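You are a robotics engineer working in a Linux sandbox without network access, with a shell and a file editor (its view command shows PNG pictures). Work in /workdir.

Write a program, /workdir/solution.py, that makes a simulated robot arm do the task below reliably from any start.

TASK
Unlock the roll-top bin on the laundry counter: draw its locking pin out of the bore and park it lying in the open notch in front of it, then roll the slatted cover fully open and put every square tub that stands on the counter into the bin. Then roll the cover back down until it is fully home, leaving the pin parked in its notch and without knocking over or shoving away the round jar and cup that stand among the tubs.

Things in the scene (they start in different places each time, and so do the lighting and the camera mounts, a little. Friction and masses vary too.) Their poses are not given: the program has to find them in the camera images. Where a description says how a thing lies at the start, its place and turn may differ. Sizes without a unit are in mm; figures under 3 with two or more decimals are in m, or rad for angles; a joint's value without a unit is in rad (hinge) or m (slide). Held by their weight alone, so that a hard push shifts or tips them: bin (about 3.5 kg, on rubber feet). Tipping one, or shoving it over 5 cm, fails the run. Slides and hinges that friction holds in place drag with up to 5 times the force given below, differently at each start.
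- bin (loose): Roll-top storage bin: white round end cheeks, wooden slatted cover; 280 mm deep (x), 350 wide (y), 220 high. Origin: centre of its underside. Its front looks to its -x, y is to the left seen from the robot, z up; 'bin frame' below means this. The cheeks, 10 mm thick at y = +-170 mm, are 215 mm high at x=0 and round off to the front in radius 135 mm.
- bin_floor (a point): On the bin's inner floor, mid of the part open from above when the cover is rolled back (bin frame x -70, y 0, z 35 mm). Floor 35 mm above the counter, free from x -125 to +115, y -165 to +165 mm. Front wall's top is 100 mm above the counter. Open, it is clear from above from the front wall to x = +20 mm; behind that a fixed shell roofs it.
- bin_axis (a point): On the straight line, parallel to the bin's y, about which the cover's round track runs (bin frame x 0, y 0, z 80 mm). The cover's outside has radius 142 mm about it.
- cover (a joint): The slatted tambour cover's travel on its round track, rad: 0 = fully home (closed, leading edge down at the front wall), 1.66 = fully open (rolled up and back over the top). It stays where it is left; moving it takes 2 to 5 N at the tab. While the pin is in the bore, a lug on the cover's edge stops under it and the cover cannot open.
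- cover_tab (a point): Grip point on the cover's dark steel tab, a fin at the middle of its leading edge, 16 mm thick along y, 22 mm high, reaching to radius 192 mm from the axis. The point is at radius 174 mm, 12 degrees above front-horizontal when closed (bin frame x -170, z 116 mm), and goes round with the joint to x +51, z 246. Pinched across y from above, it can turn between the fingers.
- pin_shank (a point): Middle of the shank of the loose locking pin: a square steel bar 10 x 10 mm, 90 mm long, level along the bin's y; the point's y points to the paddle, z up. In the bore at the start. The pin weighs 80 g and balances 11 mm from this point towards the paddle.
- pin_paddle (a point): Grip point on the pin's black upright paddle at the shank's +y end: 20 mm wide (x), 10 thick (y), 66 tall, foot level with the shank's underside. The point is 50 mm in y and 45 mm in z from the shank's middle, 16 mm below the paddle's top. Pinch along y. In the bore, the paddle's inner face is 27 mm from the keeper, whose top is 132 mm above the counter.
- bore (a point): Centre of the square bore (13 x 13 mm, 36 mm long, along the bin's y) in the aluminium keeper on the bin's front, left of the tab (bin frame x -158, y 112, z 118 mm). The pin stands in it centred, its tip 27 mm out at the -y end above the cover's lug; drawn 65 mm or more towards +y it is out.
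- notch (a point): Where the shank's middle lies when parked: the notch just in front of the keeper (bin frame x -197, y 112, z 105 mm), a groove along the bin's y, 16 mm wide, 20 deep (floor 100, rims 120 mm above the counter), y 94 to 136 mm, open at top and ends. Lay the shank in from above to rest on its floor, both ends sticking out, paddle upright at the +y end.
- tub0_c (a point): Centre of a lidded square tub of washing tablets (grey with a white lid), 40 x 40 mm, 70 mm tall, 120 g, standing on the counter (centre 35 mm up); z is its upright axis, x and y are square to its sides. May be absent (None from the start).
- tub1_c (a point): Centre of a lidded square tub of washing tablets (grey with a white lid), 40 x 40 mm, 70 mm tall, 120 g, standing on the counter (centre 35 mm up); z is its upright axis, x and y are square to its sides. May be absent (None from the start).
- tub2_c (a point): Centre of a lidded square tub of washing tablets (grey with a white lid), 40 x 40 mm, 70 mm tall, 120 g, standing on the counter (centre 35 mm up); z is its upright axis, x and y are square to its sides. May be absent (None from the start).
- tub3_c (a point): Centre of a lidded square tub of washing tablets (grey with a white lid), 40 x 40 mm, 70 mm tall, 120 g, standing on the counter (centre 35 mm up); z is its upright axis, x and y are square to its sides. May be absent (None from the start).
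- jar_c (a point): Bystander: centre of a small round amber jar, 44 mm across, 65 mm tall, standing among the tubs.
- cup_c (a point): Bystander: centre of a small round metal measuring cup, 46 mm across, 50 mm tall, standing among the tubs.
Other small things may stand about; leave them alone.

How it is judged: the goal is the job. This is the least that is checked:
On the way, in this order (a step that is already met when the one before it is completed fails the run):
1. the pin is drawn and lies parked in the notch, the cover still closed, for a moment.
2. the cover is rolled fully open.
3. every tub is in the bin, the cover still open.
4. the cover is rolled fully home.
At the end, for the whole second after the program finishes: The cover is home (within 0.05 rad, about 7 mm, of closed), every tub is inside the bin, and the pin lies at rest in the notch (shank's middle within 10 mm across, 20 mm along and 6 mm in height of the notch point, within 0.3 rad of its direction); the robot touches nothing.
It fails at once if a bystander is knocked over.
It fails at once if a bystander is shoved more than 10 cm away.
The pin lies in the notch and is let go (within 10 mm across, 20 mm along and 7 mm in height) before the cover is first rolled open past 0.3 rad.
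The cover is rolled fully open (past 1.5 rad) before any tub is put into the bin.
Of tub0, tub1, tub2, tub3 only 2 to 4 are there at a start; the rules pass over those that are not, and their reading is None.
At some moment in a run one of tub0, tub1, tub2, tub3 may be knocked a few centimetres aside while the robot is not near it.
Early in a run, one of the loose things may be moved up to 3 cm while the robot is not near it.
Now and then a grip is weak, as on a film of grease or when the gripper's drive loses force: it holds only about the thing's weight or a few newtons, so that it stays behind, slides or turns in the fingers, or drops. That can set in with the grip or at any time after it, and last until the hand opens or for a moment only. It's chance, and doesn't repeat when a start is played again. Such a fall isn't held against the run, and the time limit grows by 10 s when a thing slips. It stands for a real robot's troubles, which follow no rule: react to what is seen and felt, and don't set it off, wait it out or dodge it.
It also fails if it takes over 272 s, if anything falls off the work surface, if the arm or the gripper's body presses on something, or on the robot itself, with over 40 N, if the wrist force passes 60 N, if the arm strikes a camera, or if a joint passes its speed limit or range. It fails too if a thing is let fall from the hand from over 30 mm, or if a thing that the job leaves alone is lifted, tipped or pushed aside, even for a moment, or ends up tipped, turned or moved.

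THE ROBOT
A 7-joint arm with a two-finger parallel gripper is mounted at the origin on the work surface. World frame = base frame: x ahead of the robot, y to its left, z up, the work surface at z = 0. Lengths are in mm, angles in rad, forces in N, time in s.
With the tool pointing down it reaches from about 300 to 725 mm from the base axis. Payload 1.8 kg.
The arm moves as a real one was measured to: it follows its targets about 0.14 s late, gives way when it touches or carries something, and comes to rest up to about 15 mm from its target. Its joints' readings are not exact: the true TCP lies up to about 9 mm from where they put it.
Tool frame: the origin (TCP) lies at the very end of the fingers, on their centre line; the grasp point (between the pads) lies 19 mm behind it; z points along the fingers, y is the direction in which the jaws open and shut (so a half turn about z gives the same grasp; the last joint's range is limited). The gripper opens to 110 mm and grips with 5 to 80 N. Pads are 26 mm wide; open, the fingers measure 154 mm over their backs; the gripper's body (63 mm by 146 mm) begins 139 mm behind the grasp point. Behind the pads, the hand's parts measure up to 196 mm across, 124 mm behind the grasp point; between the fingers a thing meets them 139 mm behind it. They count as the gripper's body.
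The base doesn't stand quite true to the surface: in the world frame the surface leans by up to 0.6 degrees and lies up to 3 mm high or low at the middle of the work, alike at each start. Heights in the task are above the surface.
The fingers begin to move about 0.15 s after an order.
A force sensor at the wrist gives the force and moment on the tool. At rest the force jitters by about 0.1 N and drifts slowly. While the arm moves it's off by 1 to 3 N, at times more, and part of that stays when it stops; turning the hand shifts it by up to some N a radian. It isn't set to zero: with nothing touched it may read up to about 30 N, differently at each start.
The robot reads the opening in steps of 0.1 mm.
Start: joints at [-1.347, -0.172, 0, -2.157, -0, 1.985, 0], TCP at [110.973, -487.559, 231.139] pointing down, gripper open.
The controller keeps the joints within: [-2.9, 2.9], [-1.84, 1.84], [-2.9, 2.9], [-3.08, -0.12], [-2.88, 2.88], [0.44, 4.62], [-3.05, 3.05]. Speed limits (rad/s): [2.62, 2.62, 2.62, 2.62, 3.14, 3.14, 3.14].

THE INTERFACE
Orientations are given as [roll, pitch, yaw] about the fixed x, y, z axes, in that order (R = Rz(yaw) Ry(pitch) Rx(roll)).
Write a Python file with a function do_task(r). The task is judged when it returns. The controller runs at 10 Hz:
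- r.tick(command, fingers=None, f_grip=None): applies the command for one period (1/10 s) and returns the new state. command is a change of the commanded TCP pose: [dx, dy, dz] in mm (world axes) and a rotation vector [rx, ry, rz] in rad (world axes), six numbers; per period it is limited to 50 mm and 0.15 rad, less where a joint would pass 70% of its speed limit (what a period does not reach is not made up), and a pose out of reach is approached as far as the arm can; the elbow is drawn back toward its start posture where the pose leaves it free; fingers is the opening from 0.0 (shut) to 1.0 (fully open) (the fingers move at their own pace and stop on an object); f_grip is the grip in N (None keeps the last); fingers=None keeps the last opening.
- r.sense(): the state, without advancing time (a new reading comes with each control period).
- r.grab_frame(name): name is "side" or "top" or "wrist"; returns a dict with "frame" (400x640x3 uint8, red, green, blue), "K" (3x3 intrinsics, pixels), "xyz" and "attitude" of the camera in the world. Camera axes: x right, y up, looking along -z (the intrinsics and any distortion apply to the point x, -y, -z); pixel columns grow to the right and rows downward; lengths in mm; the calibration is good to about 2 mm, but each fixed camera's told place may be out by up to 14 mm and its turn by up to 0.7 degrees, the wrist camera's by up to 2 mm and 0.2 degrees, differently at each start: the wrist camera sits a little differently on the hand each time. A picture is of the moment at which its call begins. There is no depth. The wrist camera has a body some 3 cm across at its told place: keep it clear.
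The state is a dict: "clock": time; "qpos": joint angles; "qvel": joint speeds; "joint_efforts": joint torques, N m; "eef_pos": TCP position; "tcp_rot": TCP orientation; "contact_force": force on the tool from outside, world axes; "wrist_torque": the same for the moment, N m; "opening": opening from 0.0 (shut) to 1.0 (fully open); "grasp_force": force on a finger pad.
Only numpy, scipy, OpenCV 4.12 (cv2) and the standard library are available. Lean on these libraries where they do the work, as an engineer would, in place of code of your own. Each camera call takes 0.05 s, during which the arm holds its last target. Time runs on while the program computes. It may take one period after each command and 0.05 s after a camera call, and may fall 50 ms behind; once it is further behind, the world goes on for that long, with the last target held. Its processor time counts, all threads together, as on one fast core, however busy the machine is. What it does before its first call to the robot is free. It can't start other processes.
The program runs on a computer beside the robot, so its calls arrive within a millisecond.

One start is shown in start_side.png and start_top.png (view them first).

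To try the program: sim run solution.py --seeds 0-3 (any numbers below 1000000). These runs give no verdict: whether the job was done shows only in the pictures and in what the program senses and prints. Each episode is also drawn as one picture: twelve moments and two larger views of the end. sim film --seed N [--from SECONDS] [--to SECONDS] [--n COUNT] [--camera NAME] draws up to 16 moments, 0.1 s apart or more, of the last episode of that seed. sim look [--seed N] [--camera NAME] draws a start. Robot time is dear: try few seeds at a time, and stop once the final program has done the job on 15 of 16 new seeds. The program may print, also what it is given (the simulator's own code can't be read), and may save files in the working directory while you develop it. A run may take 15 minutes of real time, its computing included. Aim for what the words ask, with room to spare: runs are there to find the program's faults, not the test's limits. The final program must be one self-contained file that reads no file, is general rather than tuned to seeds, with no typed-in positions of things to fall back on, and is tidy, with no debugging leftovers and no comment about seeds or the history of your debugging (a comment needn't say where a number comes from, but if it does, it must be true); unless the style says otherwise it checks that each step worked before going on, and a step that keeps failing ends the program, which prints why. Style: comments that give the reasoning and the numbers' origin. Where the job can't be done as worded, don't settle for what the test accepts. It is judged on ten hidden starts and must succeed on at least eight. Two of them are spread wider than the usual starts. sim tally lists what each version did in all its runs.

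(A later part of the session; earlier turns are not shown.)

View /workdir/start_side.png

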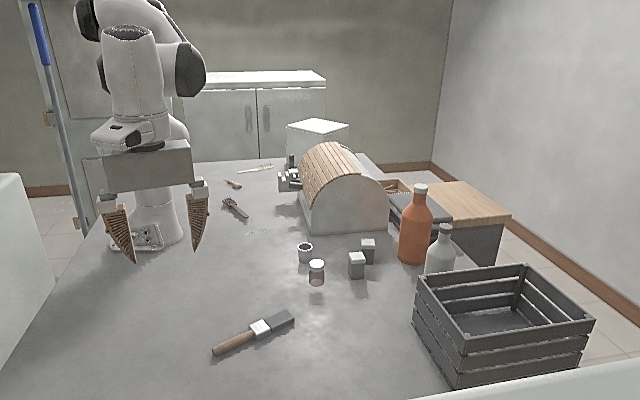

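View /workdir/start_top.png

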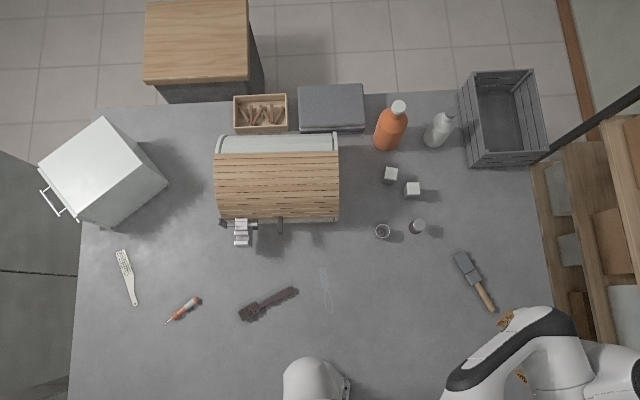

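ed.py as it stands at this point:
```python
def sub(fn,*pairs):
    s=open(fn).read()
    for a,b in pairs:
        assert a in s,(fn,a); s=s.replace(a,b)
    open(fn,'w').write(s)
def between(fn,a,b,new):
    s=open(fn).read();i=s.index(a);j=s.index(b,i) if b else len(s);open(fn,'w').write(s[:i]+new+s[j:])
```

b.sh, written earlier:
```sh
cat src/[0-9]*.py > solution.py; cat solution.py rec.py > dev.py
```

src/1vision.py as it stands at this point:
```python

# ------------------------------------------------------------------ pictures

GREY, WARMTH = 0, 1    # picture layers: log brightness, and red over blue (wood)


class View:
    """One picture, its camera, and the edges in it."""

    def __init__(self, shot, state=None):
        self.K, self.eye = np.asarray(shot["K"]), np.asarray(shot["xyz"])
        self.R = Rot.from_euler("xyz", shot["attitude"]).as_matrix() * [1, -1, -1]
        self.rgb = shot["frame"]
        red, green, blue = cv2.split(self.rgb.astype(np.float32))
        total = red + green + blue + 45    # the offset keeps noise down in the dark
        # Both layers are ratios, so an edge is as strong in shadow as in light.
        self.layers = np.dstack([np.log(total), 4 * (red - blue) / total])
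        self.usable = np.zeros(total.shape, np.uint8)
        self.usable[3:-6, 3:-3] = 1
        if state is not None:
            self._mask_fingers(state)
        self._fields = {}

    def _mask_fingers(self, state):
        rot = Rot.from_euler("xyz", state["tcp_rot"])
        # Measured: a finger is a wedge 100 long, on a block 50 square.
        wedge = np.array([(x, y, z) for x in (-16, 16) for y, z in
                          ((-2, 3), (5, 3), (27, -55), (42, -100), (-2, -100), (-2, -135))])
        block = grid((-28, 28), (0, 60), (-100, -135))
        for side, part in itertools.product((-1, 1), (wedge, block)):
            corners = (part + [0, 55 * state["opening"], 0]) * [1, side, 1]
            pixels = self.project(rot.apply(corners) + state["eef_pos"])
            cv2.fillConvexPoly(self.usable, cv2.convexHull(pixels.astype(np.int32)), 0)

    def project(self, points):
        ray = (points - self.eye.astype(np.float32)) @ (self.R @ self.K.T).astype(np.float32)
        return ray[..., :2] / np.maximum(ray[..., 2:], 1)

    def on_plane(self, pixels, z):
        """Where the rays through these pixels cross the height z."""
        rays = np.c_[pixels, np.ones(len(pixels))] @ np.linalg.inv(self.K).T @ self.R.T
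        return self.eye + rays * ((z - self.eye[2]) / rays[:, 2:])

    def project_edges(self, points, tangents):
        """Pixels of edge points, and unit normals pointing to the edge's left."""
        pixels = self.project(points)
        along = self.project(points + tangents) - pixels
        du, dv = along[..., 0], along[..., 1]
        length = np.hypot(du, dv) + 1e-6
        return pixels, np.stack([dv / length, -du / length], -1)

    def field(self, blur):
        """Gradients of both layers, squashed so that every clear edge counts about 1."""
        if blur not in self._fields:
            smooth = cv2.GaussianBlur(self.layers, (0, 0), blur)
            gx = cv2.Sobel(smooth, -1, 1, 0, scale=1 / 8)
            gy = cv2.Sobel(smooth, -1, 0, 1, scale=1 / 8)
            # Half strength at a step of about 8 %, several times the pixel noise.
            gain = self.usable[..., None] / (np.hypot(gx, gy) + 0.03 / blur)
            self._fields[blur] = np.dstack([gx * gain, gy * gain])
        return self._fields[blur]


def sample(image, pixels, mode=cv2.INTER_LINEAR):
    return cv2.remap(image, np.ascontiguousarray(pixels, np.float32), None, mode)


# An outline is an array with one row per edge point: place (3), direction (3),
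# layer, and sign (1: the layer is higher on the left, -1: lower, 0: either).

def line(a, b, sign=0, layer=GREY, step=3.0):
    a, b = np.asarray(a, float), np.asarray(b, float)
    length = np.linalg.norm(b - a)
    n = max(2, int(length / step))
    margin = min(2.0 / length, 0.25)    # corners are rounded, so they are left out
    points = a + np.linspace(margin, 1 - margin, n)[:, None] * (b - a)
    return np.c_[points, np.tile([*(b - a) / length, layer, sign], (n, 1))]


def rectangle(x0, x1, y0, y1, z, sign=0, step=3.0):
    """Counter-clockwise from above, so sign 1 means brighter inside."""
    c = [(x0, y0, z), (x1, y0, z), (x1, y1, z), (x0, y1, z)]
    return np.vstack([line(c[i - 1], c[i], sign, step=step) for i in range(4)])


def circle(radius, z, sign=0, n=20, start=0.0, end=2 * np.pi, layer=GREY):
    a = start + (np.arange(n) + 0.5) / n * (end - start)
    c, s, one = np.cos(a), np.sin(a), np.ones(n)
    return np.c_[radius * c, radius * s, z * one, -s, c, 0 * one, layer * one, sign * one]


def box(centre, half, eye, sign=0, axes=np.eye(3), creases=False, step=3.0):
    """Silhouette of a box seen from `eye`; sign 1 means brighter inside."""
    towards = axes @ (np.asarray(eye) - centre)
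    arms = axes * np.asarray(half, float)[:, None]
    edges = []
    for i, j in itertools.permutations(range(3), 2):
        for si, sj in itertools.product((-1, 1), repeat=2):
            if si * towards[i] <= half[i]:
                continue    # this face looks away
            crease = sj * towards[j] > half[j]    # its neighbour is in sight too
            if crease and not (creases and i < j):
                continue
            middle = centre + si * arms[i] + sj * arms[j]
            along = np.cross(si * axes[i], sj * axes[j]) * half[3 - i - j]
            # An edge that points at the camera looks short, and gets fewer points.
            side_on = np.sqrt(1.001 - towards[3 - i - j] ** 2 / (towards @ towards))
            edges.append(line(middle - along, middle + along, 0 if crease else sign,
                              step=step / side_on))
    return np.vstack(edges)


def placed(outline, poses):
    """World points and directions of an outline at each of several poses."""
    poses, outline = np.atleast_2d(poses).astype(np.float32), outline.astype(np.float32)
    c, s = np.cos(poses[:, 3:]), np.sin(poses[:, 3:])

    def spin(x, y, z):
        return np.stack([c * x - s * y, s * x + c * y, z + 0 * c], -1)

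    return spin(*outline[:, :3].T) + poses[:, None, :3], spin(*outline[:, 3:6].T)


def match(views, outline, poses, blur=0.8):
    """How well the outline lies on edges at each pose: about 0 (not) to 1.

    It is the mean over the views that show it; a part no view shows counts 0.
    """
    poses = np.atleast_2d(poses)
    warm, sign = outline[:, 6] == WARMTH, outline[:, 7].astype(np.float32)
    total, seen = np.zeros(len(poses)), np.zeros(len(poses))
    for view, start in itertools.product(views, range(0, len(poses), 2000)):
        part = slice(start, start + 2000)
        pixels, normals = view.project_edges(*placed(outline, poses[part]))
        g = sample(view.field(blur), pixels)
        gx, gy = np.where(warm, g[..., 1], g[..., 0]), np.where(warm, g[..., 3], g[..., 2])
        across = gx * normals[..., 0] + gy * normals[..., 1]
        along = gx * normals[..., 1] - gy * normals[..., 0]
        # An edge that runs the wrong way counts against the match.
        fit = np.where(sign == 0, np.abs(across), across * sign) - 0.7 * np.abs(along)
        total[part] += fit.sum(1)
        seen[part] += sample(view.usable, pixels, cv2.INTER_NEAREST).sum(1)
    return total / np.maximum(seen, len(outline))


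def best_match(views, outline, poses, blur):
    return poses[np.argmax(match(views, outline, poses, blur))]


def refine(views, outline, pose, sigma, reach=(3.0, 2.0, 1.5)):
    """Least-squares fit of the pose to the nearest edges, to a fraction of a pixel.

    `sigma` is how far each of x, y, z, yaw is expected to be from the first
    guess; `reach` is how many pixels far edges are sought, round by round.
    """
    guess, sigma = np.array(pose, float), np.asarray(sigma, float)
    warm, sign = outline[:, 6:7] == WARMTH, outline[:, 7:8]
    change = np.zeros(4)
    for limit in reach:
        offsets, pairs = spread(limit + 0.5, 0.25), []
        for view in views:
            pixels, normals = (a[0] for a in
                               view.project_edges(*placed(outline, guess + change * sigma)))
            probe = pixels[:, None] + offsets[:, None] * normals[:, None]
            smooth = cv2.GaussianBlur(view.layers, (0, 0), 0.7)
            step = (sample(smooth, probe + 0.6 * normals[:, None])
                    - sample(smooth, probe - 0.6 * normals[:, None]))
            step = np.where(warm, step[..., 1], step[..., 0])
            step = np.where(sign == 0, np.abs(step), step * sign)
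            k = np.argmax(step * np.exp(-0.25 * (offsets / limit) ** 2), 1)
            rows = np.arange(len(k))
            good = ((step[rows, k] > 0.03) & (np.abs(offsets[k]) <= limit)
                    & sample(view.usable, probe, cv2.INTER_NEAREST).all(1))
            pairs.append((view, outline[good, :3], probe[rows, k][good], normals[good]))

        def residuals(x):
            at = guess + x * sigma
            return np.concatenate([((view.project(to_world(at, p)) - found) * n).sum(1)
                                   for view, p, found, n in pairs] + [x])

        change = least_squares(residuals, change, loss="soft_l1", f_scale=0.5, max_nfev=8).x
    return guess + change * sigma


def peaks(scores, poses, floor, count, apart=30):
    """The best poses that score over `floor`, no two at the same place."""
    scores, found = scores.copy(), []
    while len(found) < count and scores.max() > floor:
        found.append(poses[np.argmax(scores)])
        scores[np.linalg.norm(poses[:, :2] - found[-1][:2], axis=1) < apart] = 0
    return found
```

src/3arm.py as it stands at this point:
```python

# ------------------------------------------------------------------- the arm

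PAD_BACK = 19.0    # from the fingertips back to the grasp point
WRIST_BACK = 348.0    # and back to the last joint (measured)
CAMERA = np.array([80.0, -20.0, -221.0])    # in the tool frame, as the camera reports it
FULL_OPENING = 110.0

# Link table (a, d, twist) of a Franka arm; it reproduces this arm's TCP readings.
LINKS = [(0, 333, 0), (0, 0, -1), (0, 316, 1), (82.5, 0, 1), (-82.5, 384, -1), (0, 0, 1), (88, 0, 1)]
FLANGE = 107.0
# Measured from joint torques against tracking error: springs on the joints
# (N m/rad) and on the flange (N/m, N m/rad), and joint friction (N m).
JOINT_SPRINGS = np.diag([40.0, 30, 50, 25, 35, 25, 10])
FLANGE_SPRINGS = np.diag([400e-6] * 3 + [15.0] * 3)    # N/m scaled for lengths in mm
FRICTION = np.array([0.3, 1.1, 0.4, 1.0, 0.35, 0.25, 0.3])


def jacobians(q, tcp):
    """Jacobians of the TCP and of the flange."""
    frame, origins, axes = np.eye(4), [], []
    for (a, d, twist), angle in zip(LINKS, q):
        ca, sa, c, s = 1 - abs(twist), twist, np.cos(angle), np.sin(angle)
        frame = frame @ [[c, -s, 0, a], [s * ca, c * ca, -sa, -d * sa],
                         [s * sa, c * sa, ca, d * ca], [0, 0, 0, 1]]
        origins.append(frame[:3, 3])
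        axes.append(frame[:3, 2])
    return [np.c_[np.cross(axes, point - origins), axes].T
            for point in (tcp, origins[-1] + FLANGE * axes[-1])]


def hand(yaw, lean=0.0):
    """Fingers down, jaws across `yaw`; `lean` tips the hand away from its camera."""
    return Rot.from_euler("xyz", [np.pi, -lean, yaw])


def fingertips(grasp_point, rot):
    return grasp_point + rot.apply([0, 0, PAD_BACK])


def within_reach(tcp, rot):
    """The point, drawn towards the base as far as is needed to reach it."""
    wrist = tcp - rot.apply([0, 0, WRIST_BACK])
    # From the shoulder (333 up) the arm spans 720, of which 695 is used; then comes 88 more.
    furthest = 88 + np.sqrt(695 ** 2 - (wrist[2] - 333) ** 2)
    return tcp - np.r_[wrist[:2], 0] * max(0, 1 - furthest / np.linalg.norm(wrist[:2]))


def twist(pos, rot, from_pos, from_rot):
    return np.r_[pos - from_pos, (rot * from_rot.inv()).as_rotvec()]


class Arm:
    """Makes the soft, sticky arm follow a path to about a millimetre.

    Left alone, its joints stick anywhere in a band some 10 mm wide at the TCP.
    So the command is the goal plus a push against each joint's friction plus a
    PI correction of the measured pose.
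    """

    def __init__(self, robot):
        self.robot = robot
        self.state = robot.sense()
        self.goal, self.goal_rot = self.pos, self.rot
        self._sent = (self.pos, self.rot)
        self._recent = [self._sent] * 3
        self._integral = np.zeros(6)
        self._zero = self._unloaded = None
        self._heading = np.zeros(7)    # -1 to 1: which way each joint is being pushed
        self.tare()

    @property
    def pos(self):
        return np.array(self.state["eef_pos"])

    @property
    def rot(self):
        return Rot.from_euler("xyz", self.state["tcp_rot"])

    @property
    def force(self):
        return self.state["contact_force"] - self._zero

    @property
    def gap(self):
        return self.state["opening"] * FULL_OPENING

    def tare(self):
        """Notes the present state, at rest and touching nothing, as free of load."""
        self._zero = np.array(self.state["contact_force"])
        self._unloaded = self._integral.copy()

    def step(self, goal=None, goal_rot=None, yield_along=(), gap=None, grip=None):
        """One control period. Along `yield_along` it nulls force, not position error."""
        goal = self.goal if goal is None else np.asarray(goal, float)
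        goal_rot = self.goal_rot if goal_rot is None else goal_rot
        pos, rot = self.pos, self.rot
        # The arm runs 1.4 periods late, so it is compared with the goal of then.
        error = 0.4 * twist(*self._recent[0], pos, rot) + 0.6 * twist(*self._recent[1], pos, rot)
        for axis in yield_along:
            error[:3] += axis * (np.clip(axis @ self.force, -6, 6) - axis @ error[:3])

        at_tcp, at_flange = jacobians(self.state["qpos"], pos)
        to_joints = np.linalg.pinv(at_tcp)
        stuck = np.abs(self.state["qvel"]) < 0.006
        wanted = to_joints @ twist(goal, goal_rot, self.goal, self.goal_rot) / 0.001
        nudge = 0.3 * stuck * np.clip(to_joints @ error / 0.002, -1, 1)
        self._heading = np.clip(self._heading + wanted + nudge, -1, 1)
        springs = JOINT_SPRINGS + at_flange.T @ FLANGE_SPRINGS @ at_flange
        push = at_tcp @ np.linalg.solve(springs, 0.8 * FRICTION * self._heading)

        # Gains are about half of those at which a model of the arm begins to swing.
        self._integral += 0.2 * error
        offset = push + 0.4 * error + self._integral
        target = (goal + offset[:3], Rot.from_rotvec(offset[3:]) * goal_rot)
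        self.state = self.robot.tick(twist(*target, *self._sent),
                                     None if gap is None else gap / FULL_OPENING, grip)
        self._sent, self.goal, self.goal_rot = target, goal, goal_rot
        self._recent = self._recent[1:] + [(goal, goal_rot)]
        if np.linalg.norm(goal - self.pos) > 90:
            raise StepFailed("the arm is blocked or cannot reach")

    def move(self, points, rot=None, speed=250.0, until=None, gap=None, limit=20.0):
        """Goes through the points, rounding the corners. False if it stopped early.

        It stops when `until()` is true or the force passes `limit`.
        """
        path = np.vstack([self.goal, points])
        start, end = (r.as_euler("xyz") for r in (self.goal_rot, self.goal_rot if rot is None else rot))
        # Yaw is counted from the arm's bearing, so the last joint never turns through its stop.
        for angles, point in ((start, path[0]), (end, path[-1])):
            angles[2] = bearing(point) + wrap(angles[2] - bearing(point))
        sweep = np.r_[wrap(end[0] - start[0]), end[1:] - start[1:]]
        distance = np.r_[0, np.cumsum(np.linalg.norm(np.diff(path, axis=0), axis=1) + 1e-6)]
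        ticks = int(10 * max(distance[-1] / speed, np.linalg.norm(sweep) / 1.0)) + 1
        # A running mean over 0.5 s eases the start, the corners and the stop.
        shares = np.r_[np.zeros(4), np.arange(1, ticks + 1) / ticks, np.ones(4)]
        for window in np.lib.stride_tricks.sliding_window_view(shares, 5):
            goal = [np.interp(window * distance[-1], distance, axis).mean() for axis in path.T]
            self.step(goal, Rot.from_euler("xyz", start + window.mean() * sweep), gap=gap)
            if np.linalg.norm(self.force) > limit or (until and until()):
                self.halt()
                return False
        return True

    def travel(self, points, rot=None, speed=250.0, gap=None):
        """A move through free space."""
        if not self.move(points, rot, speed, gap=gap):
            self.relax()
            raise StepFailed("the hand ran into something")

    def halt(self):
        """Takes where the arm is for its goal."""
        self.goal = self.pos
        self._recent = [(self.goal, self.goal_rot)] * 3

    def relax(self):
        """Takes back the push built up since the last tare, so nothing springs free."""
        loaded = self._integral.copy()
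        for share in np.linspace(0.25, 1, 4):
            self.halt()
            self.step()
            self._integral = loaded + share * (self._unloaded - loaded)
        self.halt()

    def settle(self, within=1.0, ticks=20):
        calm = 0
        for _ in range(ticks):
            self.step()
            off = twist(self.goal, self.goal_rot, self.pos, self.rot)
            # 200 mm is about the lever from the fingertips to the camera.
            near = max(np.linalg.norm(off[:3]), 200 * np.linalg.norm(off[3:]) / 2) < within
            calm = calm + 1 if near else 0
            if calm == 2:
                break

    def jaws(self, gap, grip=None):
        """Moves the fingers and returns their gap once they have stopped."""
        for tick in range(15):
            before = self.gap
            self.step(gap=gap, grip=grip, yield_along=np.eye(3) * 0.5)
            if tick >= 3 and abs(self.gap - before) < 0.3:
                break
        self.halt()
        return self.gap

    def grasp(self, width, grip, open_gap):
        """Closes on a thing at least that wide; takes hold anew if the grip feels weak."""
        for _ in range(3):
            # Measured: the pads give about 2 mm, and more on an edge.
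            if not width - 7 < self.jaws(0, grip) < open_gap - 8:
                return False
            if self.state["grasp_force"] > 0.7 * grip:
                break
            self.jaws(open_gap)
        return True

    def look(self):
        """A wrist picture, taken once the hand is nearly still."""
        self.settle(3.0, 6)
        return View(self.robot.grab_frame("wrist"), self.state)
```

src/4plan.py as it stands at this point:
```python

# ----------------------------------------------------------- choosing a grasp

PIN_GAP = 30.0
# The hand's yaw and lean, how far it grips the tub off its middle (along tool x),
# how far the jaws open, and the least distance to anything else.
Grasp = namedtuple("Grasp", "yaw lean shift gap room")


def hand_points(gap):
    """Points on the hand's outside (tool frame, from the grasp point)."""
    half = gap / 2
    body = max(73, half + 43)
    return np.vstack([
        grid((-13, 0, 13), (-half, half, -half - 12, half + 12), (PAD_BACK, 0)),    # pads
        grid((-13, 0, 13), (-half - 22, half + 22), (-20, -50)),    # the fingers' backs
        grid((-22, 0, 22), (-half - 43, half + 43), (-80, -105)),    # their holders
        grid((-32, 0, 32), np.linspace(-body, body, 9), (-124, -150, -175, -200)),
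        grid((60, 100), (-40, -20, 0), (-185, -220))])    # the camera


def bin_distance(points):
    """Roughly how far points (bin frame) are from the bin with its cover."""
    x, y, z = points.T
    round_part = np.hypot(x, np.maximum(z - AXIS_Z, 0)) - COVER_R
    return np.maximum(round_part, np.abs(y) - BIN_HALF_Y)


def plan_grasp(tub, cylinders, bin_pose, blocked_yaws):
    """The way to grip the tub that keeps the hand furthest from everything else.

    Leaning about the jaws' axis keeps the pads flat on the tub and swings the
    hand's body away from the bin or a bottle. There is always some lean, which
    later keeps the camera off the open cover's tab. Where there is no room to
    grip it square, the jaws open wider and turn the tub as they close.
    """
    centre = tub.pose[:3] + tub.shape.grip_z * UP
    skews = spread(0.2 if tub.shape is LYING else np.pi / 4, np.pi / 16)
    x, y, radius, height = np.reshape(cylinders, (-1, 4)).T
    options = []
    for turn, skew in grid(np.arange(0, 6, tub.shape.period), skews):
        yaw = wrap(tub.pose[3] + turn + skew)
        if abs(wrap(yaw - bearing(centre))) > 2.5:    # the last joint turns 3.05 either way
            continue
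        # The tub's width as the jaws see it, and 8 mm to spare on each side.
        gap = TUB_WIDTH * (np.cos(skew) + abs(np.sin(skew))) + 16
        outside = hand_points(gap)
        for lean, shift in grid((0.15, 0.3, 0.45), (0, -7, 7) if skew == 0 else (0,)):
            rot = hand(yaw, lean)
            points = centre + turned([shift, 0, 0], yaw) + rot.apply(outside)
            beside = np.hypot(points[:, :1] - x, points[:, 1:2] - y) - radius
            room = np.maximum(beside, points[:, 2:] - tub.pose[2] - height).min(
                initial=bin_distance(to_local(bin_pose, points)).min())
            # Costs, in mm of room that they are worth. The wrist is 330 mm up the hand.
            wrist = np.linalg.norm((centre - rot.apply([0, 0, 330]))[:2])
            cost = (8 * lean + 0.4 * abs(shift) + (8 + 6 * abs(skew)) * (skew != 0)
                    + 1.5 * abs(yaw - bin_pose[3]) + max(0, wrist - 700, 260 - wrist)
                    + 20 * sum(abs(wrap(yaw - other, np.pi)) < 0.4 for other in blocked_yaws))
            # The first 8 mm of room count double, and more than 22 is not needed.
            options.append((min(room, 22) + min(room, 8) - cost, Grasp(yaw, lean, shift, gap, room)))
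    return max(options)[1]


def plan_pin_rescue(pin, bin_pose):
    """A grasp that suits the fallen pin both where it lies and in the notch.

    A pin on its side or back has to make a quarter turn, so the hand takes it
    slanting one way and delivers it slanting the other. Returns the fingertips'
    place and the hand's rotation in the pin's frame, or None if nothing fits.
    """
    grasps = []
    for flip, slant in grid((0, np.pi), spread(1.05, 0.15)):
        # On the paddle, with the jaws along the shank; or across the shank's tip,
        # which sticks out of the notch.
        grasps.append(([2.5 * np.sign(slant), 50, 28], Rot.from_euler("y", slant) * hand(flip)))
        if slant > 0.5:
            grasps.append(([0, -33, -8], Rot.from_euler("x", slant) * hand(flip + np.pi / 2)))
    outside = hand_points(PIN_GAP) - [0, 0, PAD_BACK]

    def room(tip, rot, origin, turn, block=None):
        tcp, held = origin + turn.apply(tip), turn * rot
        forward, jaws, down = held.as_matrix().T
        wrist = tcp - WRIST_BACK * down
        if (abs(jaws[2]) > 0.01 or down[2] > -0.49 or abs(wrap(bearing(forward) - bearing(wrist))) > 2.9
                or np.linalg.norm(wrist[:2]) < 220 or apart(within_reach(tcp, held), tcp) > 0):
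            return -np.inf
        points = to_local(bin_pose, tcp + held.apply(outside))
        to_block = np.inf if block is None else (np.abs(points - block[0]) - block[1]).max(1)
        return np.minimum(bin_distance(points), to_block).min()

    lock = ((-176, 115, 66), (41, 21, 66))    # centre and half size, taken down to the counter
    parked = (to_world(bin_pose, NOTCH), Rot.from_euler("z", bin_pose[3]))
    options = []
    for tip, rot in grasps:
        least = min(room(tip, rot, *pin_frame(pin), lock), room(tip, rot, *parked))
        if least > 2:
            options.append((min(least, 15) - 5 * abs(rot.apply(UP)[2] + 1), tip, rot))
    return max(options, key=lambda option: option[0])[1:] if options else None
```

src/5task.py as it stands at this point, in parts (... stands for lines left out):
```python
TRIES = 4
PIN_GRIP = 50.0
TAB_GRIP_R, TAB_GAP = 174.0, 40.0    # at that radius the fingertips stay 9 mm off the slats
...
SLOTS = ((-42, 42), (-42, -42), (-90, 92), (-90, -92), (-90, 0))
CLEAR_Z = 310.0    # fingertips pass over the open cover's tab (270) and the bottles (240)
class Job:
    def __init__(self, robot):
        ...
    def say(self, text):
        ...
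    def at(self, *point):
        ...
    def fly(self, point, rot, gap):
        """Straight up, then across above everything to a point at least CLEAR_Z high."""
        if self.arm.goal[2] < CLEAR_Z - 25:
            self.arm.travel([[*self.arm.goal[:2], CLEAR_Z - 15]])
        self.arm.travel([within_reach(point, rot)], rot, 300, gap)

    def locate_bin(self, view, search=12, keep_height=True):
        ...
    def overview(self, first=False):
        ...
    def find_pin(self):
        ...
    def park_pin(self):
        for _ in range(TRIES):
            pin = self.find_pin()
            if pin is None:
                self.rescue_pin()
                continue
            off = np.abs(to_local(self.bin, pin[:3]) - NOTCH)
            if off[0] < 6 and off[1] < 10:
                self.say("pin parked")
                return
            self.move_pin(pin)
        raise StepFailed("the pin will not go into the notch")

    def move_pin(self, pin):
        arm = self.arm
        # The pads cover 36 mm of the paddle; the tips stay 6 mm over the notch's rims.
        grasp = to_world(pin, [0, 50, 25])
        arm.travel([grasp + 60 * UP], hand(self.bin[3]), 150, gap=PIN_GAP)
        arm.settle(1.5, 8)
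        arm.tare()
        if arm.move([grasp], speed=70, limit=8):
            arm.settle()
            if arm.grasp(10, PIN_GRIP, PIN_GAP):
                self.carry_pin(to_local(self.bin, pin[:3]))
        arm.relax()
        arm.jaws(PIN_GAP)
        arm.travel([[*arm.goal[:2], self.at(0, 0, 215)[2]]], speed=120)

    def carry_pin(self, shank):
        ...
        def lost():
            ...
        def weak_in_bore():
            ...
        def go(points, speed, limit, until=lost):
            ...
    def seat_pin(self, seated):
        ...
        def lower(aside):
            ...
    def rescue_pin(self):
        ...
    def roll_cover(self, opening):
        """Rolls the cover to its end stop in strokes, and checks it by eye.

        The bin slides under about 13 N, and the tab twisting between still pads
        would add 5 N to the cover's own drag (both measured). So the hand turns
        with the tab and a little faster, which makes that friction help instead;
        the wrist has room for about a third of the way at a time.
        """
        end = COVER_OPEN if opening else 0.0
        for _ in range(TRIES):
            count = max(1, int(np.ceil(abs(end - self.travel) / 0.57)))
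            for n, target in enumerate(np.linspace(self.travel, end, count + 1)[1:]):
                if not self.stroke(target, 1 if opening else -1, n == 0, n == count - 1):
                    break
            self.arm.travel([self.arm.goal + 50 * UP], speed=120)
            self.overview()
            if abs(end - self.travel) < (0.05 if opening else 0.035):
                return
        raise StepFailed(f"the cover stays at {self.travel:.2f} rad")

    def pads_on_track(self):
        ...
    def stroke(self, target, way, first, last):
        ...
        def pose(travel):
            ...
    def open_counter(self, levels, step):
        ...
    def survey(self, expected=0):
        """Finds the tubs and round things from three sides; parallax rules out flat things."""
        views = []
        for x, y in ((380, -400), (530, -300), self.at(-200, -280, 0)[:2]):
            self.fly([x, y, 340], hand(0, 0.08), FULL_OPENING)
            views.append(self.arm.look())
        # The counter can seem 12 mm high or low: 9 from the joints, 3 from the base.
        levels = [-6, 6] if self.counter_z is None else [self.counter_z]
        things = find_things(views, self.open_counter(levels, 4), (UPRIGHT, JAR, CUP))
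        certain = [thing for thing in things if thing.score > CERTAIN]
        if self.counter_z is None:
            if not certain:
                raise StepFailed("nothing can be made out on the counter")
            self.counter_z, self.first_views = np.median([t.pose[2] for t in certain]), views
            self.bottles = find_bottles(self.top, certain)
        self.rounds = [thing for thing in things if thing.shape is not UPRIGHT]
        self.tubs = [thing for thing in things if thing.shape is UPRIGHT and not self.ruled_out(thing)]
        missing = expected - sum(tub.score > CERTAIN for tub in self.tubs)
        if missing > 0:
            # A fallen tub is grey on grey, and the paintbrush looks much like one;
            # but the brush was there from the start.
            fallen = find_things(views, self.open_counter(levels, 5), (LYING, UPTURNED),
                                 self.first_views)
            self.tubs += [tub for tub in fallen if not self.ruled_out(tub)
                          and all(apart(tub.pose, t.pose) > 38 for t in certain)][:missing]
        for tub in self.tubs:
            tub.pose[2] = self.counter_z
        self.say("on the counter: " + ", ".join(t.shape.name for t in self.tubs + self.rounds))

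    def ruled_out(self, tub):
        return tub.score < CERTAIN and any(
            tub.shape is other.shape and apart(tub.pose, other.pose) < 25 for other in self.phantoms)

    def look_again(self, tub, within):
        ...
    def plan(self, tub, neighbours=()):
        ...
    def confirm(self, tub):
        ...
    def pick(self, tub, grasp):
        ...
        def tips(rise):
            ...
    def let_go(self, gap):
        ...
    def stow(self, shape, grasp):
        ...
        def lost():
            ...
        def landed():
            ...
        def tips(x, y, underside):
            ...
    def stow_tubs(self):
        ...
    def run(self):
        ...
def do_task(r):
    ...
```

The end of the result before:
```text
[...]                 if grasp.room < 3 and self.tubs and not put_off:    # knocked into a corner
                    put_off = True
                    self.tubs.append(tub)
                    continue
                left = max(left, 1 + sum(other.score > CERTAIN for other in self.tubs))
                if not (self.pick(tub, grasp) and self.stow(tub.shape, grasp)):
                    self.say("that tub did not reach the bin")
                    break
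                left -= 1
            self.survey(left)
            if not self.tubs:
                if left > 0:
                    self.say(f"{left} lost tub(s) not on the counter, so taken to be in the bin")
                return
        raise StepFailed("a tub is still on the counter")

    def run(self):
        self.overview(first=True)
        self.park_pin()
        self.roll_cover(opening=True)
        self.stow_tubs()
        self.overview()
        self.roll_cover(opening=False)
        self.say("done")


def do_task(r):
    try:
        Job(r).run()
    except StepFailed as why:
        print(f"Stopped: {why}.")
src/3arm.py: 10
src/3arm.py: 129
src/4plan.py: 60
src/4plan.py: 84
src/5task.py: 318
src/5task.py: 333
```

```bash
cd /workdir && grep -n "creases\|circle(" src/*.py | grep -v "^src/2scene.py.*JAR" ; cat > e9.py <<'EOF'
from ed import *
sub('src/1vision.py',
 ("def circle(radius, z, sign=0, n=20, start=0.0, end=2 * np.pi, layer=GREY):","def circle(radius, z, sign, n, start=0.0, end=2 * np.pi):"),
 ("0 * one, layer * one, sign * one]","0 * one, GREY * one, sign * one]"),
 ("def box(centre, half, eye, sign=0, axes=np.eye(3), creases=False, step=3.0):","def box(centre, half, eye, sign, axes, step):"),
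 ("""            if si * towards[i] <= half[i]:
                continue    # this face looks away
            crease = sj * towards[j] > half[j]    # its neighbour is in sight too
            if crease and not (creases and i < j):
                continue
""","""            # The silhouette runs between a face in sight and one that looks away.
            if si * towards[i] <= half[i] or sj * towards[j] > half[j]:
                continue
"""),
 ("""            edges.append(line(middle - along, middle + along, 0 if crease else sign,
                              step=step / side_on))""","""            edges.append(line(middle - along, middle + along, sign, step=step / side_on))"""),
 ("def peaks(scores, poses, floor, count, apart=30):","def peaks(scores, poses, floor, count):"),
 ("no two at the same place.","no two within 30 mm."),
 ("axis=1) < apart] = 0","axis=1) < 30] = 0"))
sub('src/3arm.py',
 ("""LINKS = [(0, 333, 0), (0, 0, -1), (0, 316, 1), (82.5, 0, 1), (-82.5, 384, -1), (0, 0, 1), (88, 0, 1)]""",
  """LINKS = [(0, 333, 0), (0, 0, -1), (0, 316, 1), (82.5, 0, 1),
         (-82.5, 384, -1), (0, 0, 1), (88, 0, 1)]"""),
 ("# Link table (a, d, twist) of a Franka arm; it reproduces this arm's TCP readings.","# Link table (a, d, sine of the twist) of a Franka arm; it fits this arm's readings."),
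 ("for (a, d, twist), angle in zip(LINKS, q):\n        ca, sa, c, s = 1 - abs(twist), twist, np.cos(angle), np.sin(angle)",
  "for (a, d, sa), angle in zip(LINKS, q):\n        ca, c, s = 1 - abs(sa), np.cos(angle), np.sin(angle)"),
 ("""# Measured from joint torques against tracking error: springs on the joints
# (N m/rad) and on the flange (N/m, N m/rad), and joint friction (N m).""",
  """# Estimated from logged joint torques against tracking error: springs on the joints
# (N m/rad) and on the flange (N/m, N m/rad), and joint friction (N m)."""),
 ("""        start, end = (r.as_euler("xyz") for r in (self.goal_rot, self.goal_rot if rot is None else rot))
""","""        start = self.goal_rot.as_euler("xyz")
        end = start.copy() if rot is None else rot.as_euler("xyz")
"""),
 ("""        ticks = int(10 * max(distance[-1] / speed, np.linalg.norm(sweep) / 1.0)) + 1""",
  """        ticks = int(10 * max(distance[-1] / speed, np.linalg.norm(sweep) / TURN_RATE)) + 1"""),
 ("FULL_OPENING = 110.0\n","FULL_OPENING = 110.0\nTURN_RATE = 1.0    # rad/s, about a third of the wrist joints' limit\n"),
 ("""            # 200 mm is about the lever from the fingertips to the camera.
            near = max(np.linalg.norm(off[:3]), 200 * np.linalg.norm(off[3:]) / 2) < within""",
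  """            # 0.01 rad counts as 1 mm, which is what it makes over a finger's length.
            near = max(np.linalg.norm(off[:3]), 100 * np.linalg.norm(off[3:])) < within"""))
sub('src/4plan.py',
 ("""            options.append((min(room, 22) + min(room, 8) - cost, Grasp(yaw, lean, shift, gap, room)))""",
  """            worth = min(room, 22) + min(room, 8) - cost
            options.append((worth, Grasp(yaw, lean, shift, gap, room)))"""),
 ("""        if (abs(jaws[2]) > 0.01 or down[2] > -0.49 or abs(wrap(bearing(forward) - bearing(wrist))) > 2.9
                or np.linalg.norm(wrist[:2]) < 220 or apart(within_reach(tcp, held), tcp) > 0):""",
  """        # The jaws must be level, the slant 60 degrees at most, and the arm able to do it.
        if (abs(jaws[2]) > 0.01 or down[2] > -0.49
                or abs(wrap(bearing(forward) - bearing(wrist))) > 2.9
                or np.linalg.norm(wrist[:2]) < 220 or apart(within_reach(tcp, held), tcp) > 0):"""))
sub('src/5task.py',
 ('"""Straight up, then across above everything to a point at least CLEAR_Z high."""','"""Straight up to a height above everything, then across to the point."""'),
 ("""        self.tubs = [thing for thing in things if thing.shape is UPRIGHT and not self.ruled_out(thing)]""",
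  """        self.tubs = [tub for tub in things if tub.shape is UPRIGHT and not self.ruled_out(tub)]"""),
 ("""        return tub.score < CERTAIN and any(
            tub.shape is other.shape and apart(tub.pose, other.pose) < 25 for other in self.phantoms)""",
  """        return tub.score < CERTAIN and any(apart(tub.pose, other.pose) < 25
                                           for other in self.phantoms if other.shape is tub.shape)"""),
 ("""        for _ in range(TRIES):
            pin = self.find_pin()
            if pin is None:
                self.rescue_pin()
                continue
            off = np.abs(to_local(self.bin, pin[:3]) - NOTCH)
            if off[0] < 6 and off[1] < 10:
                self.say("pin parked")
                return
            self.move_pin(pin)
        raise StepFailed("the pin will not go into the notch")
""","""        def parked(pin):
            # Well inside the 10 mm across and 20 mm along that the task allows.
            return pin is not None and all(abs(to_local(self.bin, pin[:3]) - NOTCH)[:2] < (6, 10))

        pin = self.find_pin()
        for _ in range(TRIES):
            if pin is None:
                self.rescue_pin()
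            else:
                self.move_pin(pin)
            pin = self.find_pin()
            if parked(pin):
                self.say("pin parked")
                return
        raise StepFailed("the pin will not go into the notch")
"""),
 ("would add 5 N to the cover's own drag (both measured). So the hand turns\n        with the tab and a little faster, which makes that friction help instead;\n        the wrist has room for about a third of the way at a time.",
  "would add 4 to 5 N to the cover's own drag (both measured). So the hand turns\n        with the tab and a little faster, which makes that friction help instead;\n        the wrist has room for about a third of the way at a time."),
 ("# The pads cover 36 mm of the paddle; the tips stay 6 mm over the notch's rims.","# A deep grip on the paddle; when seated, the tips are 10 mm over the notch's rims."),
 )
EOF
python3 e9.py; sed -n '/def move_pin/,/def carry_pin/p' src/5task.py
```

```text
src/1vision.py:86:def circle(radius, z, sign=0, n=20, start=0.0, end=2 * np.pi, layer=GREY):
src/1vision.py:92:def box(centre, half, eye, sign=0, axes=np.eye(3), creases=False, step=3.0):
src/1vision.py:102:            if crease and not (creases and i < j):
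src/2scene.py:132:CUP = Shape("cup", np.vstack([circle(r, 50, 0, 24) for r in (20.5, 23)]), [0])
src/2scene.py:206:        foot = circle(radius, 2, 0, 10, np.pi / 2, 3 * np.pi / 2)
src/2scene.py:207:        outline = np.vstack([circle(cap, height, 0, 12), foot, *sides])
    def move_pin(self, pin):
        arm = self.arm
        # A deep grip on the paddle; when seated, the tips are 10 mm over the notch's rims.
        grasp = to_world(pin, [0, 50, 25])
        arm.travel([grasp + 60 * UP], hand(self.bin[3]), 150, gap=PIN_GAP)
        arm.settle(1.5, 8)
        arm.tare()
        if arm.move([grasp], speed=70, limit=8):
            arm.settle()
            if arm.grasp(10, PIN_GRIP, PIN_GAP):
                self.carry_pin(to_local(self.bin, pin[:3]))
        arm.relax()
        arm.jaws(PIN_GAP)
        arm.travel([[*arm.goal[:2], self.at(0, 0, 215)[2]]], speed=120)

    def carry_pin(self, shank):
```

```bash
cd /workdir && python3 - <<'EOF'
from ed import *
sub('src/5task.py',("# A deep grip on the paddle; when seated, the tips are 10 mm over the notch's rims.","# The fingers cover 36 mm of the paddle; seated, their tips are 10 mm over the rims."))
EOF
sh b.sh; awk 'length>100{print FILENAME": "FNR}' solution.py; cat x2.py; cat rec.py
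cat > x3.py <<'EOF'

# weak grip on the tab in the middle of two strokes
_stroke = Job.stroke
_n = [0]
def stroke(self, target, way, first, last):
    _n[0] += 1
    arm = self.arm
    orig = arm.step
    k = [0]
    weak = (way > 0 and _n[0] == 2) or (way < 0 and last and not hasattr(self, 'did'))
    def step(goal=None, goal_rot=None, yield_along=(), gap=None, grip=None):
        if len(yield_along) == 2:
            k[0] += 1
            if weak and k[0] == 6:
                print('WEAK'); grip = 5.0; gap = 16.0
                if way < 0: self.did = 1
        return orig(goal, goal_rot, yield_along, gap, grip)
    arm.step = step
    r = _stroke(self, target, way, first, last)
    arm.step = orig
    print('stroke', round(target, 2), r, round(self.travel, 2), 'ticks', k[0])
    return r
Job.stroke = stroke
Job.stow_tubs = lambda self: None
EOF
cat solution.py x3.py rec.py > x.py; sim run x.py --seeds 31-32
```

```text

_stow=Job.stow
def _s(self,shape,grasp):
    n=getattr(self,'n',0);self.n=n+1
    if n in (0,2):
        a=self.arm;mv=a.move;st=a.step;cnt=[0];T=(14+int(abs(self.top.eye[0]*1000))%7)*(1 if n==0 else 1.6)
        def step(*x,**k):
            cnt[0]+=1
            if T<=cnt[0]<T+3: k['gap']=55
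            elif cnt[0]>=T+3: k['gap']=0;a.step=st
            return st(*x,**k)
        a.step=step
    return _stow(self,shape,grasp)
Job.stow=_s


import pickle, os, time as _t
np.set_printoptions(precision=3,suppress=True,linewidth=170)
_do=do_task
class _Rec:
    def __init__(s,r): s.r=r;s.F=[];s.L=[]
    def sense(s): return s.r.sense()
    def tick(s,*a):
        x=s.r.tick(*a);s.L.append((s.arm.goal.copy(),s.arm.goal_rot.as_rotvec(),x));return x
    def grab_frame(s,n):
        f=s.r.grab_frame(n);f['s']=s.arm.state;f['bin']=getattr(s.job,'bin',None);f['travel']=getattr(s.job,'travel',0);s.F.append(f);return f
def do_task(r):
    R=_Rec(r);ai=Arm.__init__;ji=Job.__init__
    def a2(s,x): R.arm=s;ai(s,x)
    def j2(s,x): R.job=s;ji(s,x)
    Arm.__init__=a2;Job.__init__=j2
    try:_do(R)
    finally:
        Arm.__init__=ai;Job.__init__=ji
        n='d/r_%d.pk'%abs(R.F[0]['xyz'][0]*1000);pickle.dump((R.F,R.L),open(n,'wb'));print(n)
seed 31: ran (85.45 s, 0.95 s of it while the program computed)
  peaks (forces smoothed over 0.04 s; joint_speed as a share of its limit): {'wrist_N': 13.41, 'joint_speed': 0.57}
  printed:
       6.3 s  bin at [629.773  84.665   7.739  -0.008], cover at 0.000 rad
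      22.4 s  pin parked
    stroke 0.55 True 0.57 ticks 22
    WEAK
    stroke 1.11 False 0.95 ticks 13
      37.1 s  bin at [629.234  84.464   7.739  -0.011], cover at 0.655 rad
    stroke 1.16 True 1.18 ticks 20
    stroke 1.66 True 1.66 ticks 24
      52.0 s  bin at [630.654  84.657   7.739  -0.003], cover at 1.660 rad
      52.8 s  bin at [630.73   84.601   7.739  -0.003], cover at 1.660 rad
    stroke 1.11 True 1.08 ticks 23
    stroke 0.55 True 0.54 ticks 21
    WEAK
    stroke 0.0 False 0.02 ticks 19
      73.8 s  bin at [630.928  84.709   7.739  -0.001], cover at 0.440 rad
    stroke 0.0 True 0.0 ticks 25
      84.0 s  bin at [629.617  84.184   7.739  -0.005], cover at 0.000 rad
      84.0 s  done
    d/r_280185.pk
seed 32: ran (83.99 s, 0.69 s of it while the program computed)
  peaks (forces smoothed over 0.04 s; joint_speed as a share of its limit): {'wrist_N': 15.67, 'joint_speed': 0.54}
  printed:
       6.2 s  bin at [561.513 203.721   5.879  -0.043], cover at 0.000 rad
      21.8 s  pin parked
    stroke 0.55 True 0.57 ticks 22
    WEAK
    stroke 1.11 False 1.01 ticks 14
      36.1 s  bin at [560.284 203.141   5.879  -0.052], cover at 0.700 rad
    stroke 1.18 True 1.2 ticks 19
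    stroke 1.66 True 1.66 ticks 25
      50.8 s  bin at [562.477 205.277   5.879  -0.039], cover at 1.660 rad
      51.6 s  bin at [562.484 205.907   5.879  -0.037], cover at 1.660 rad
    stroke 1.11 True 1.08 ticks 22
    stroke 0.55 True 0.53 ticks 21
    WEAK
    stroke 0.0 False 0.04 ticks 18
      72.7 s  bin at [560.62  205.376   5.879  -0.05 ], cover at 0.460 rad
    stroke 0.0 True 0.02 ticks 24
      82.6 s  bin at [559.732 206.023   5.879  -0.052], cover at 0.015 rad
      82.6 s  done
    d/r_290958.pk
seed 31 drawn, picture: /workdir/pics/film_35_31.png
seed 32 drawn, picture: /workdir/pics/film_35_32.png
2 run
```

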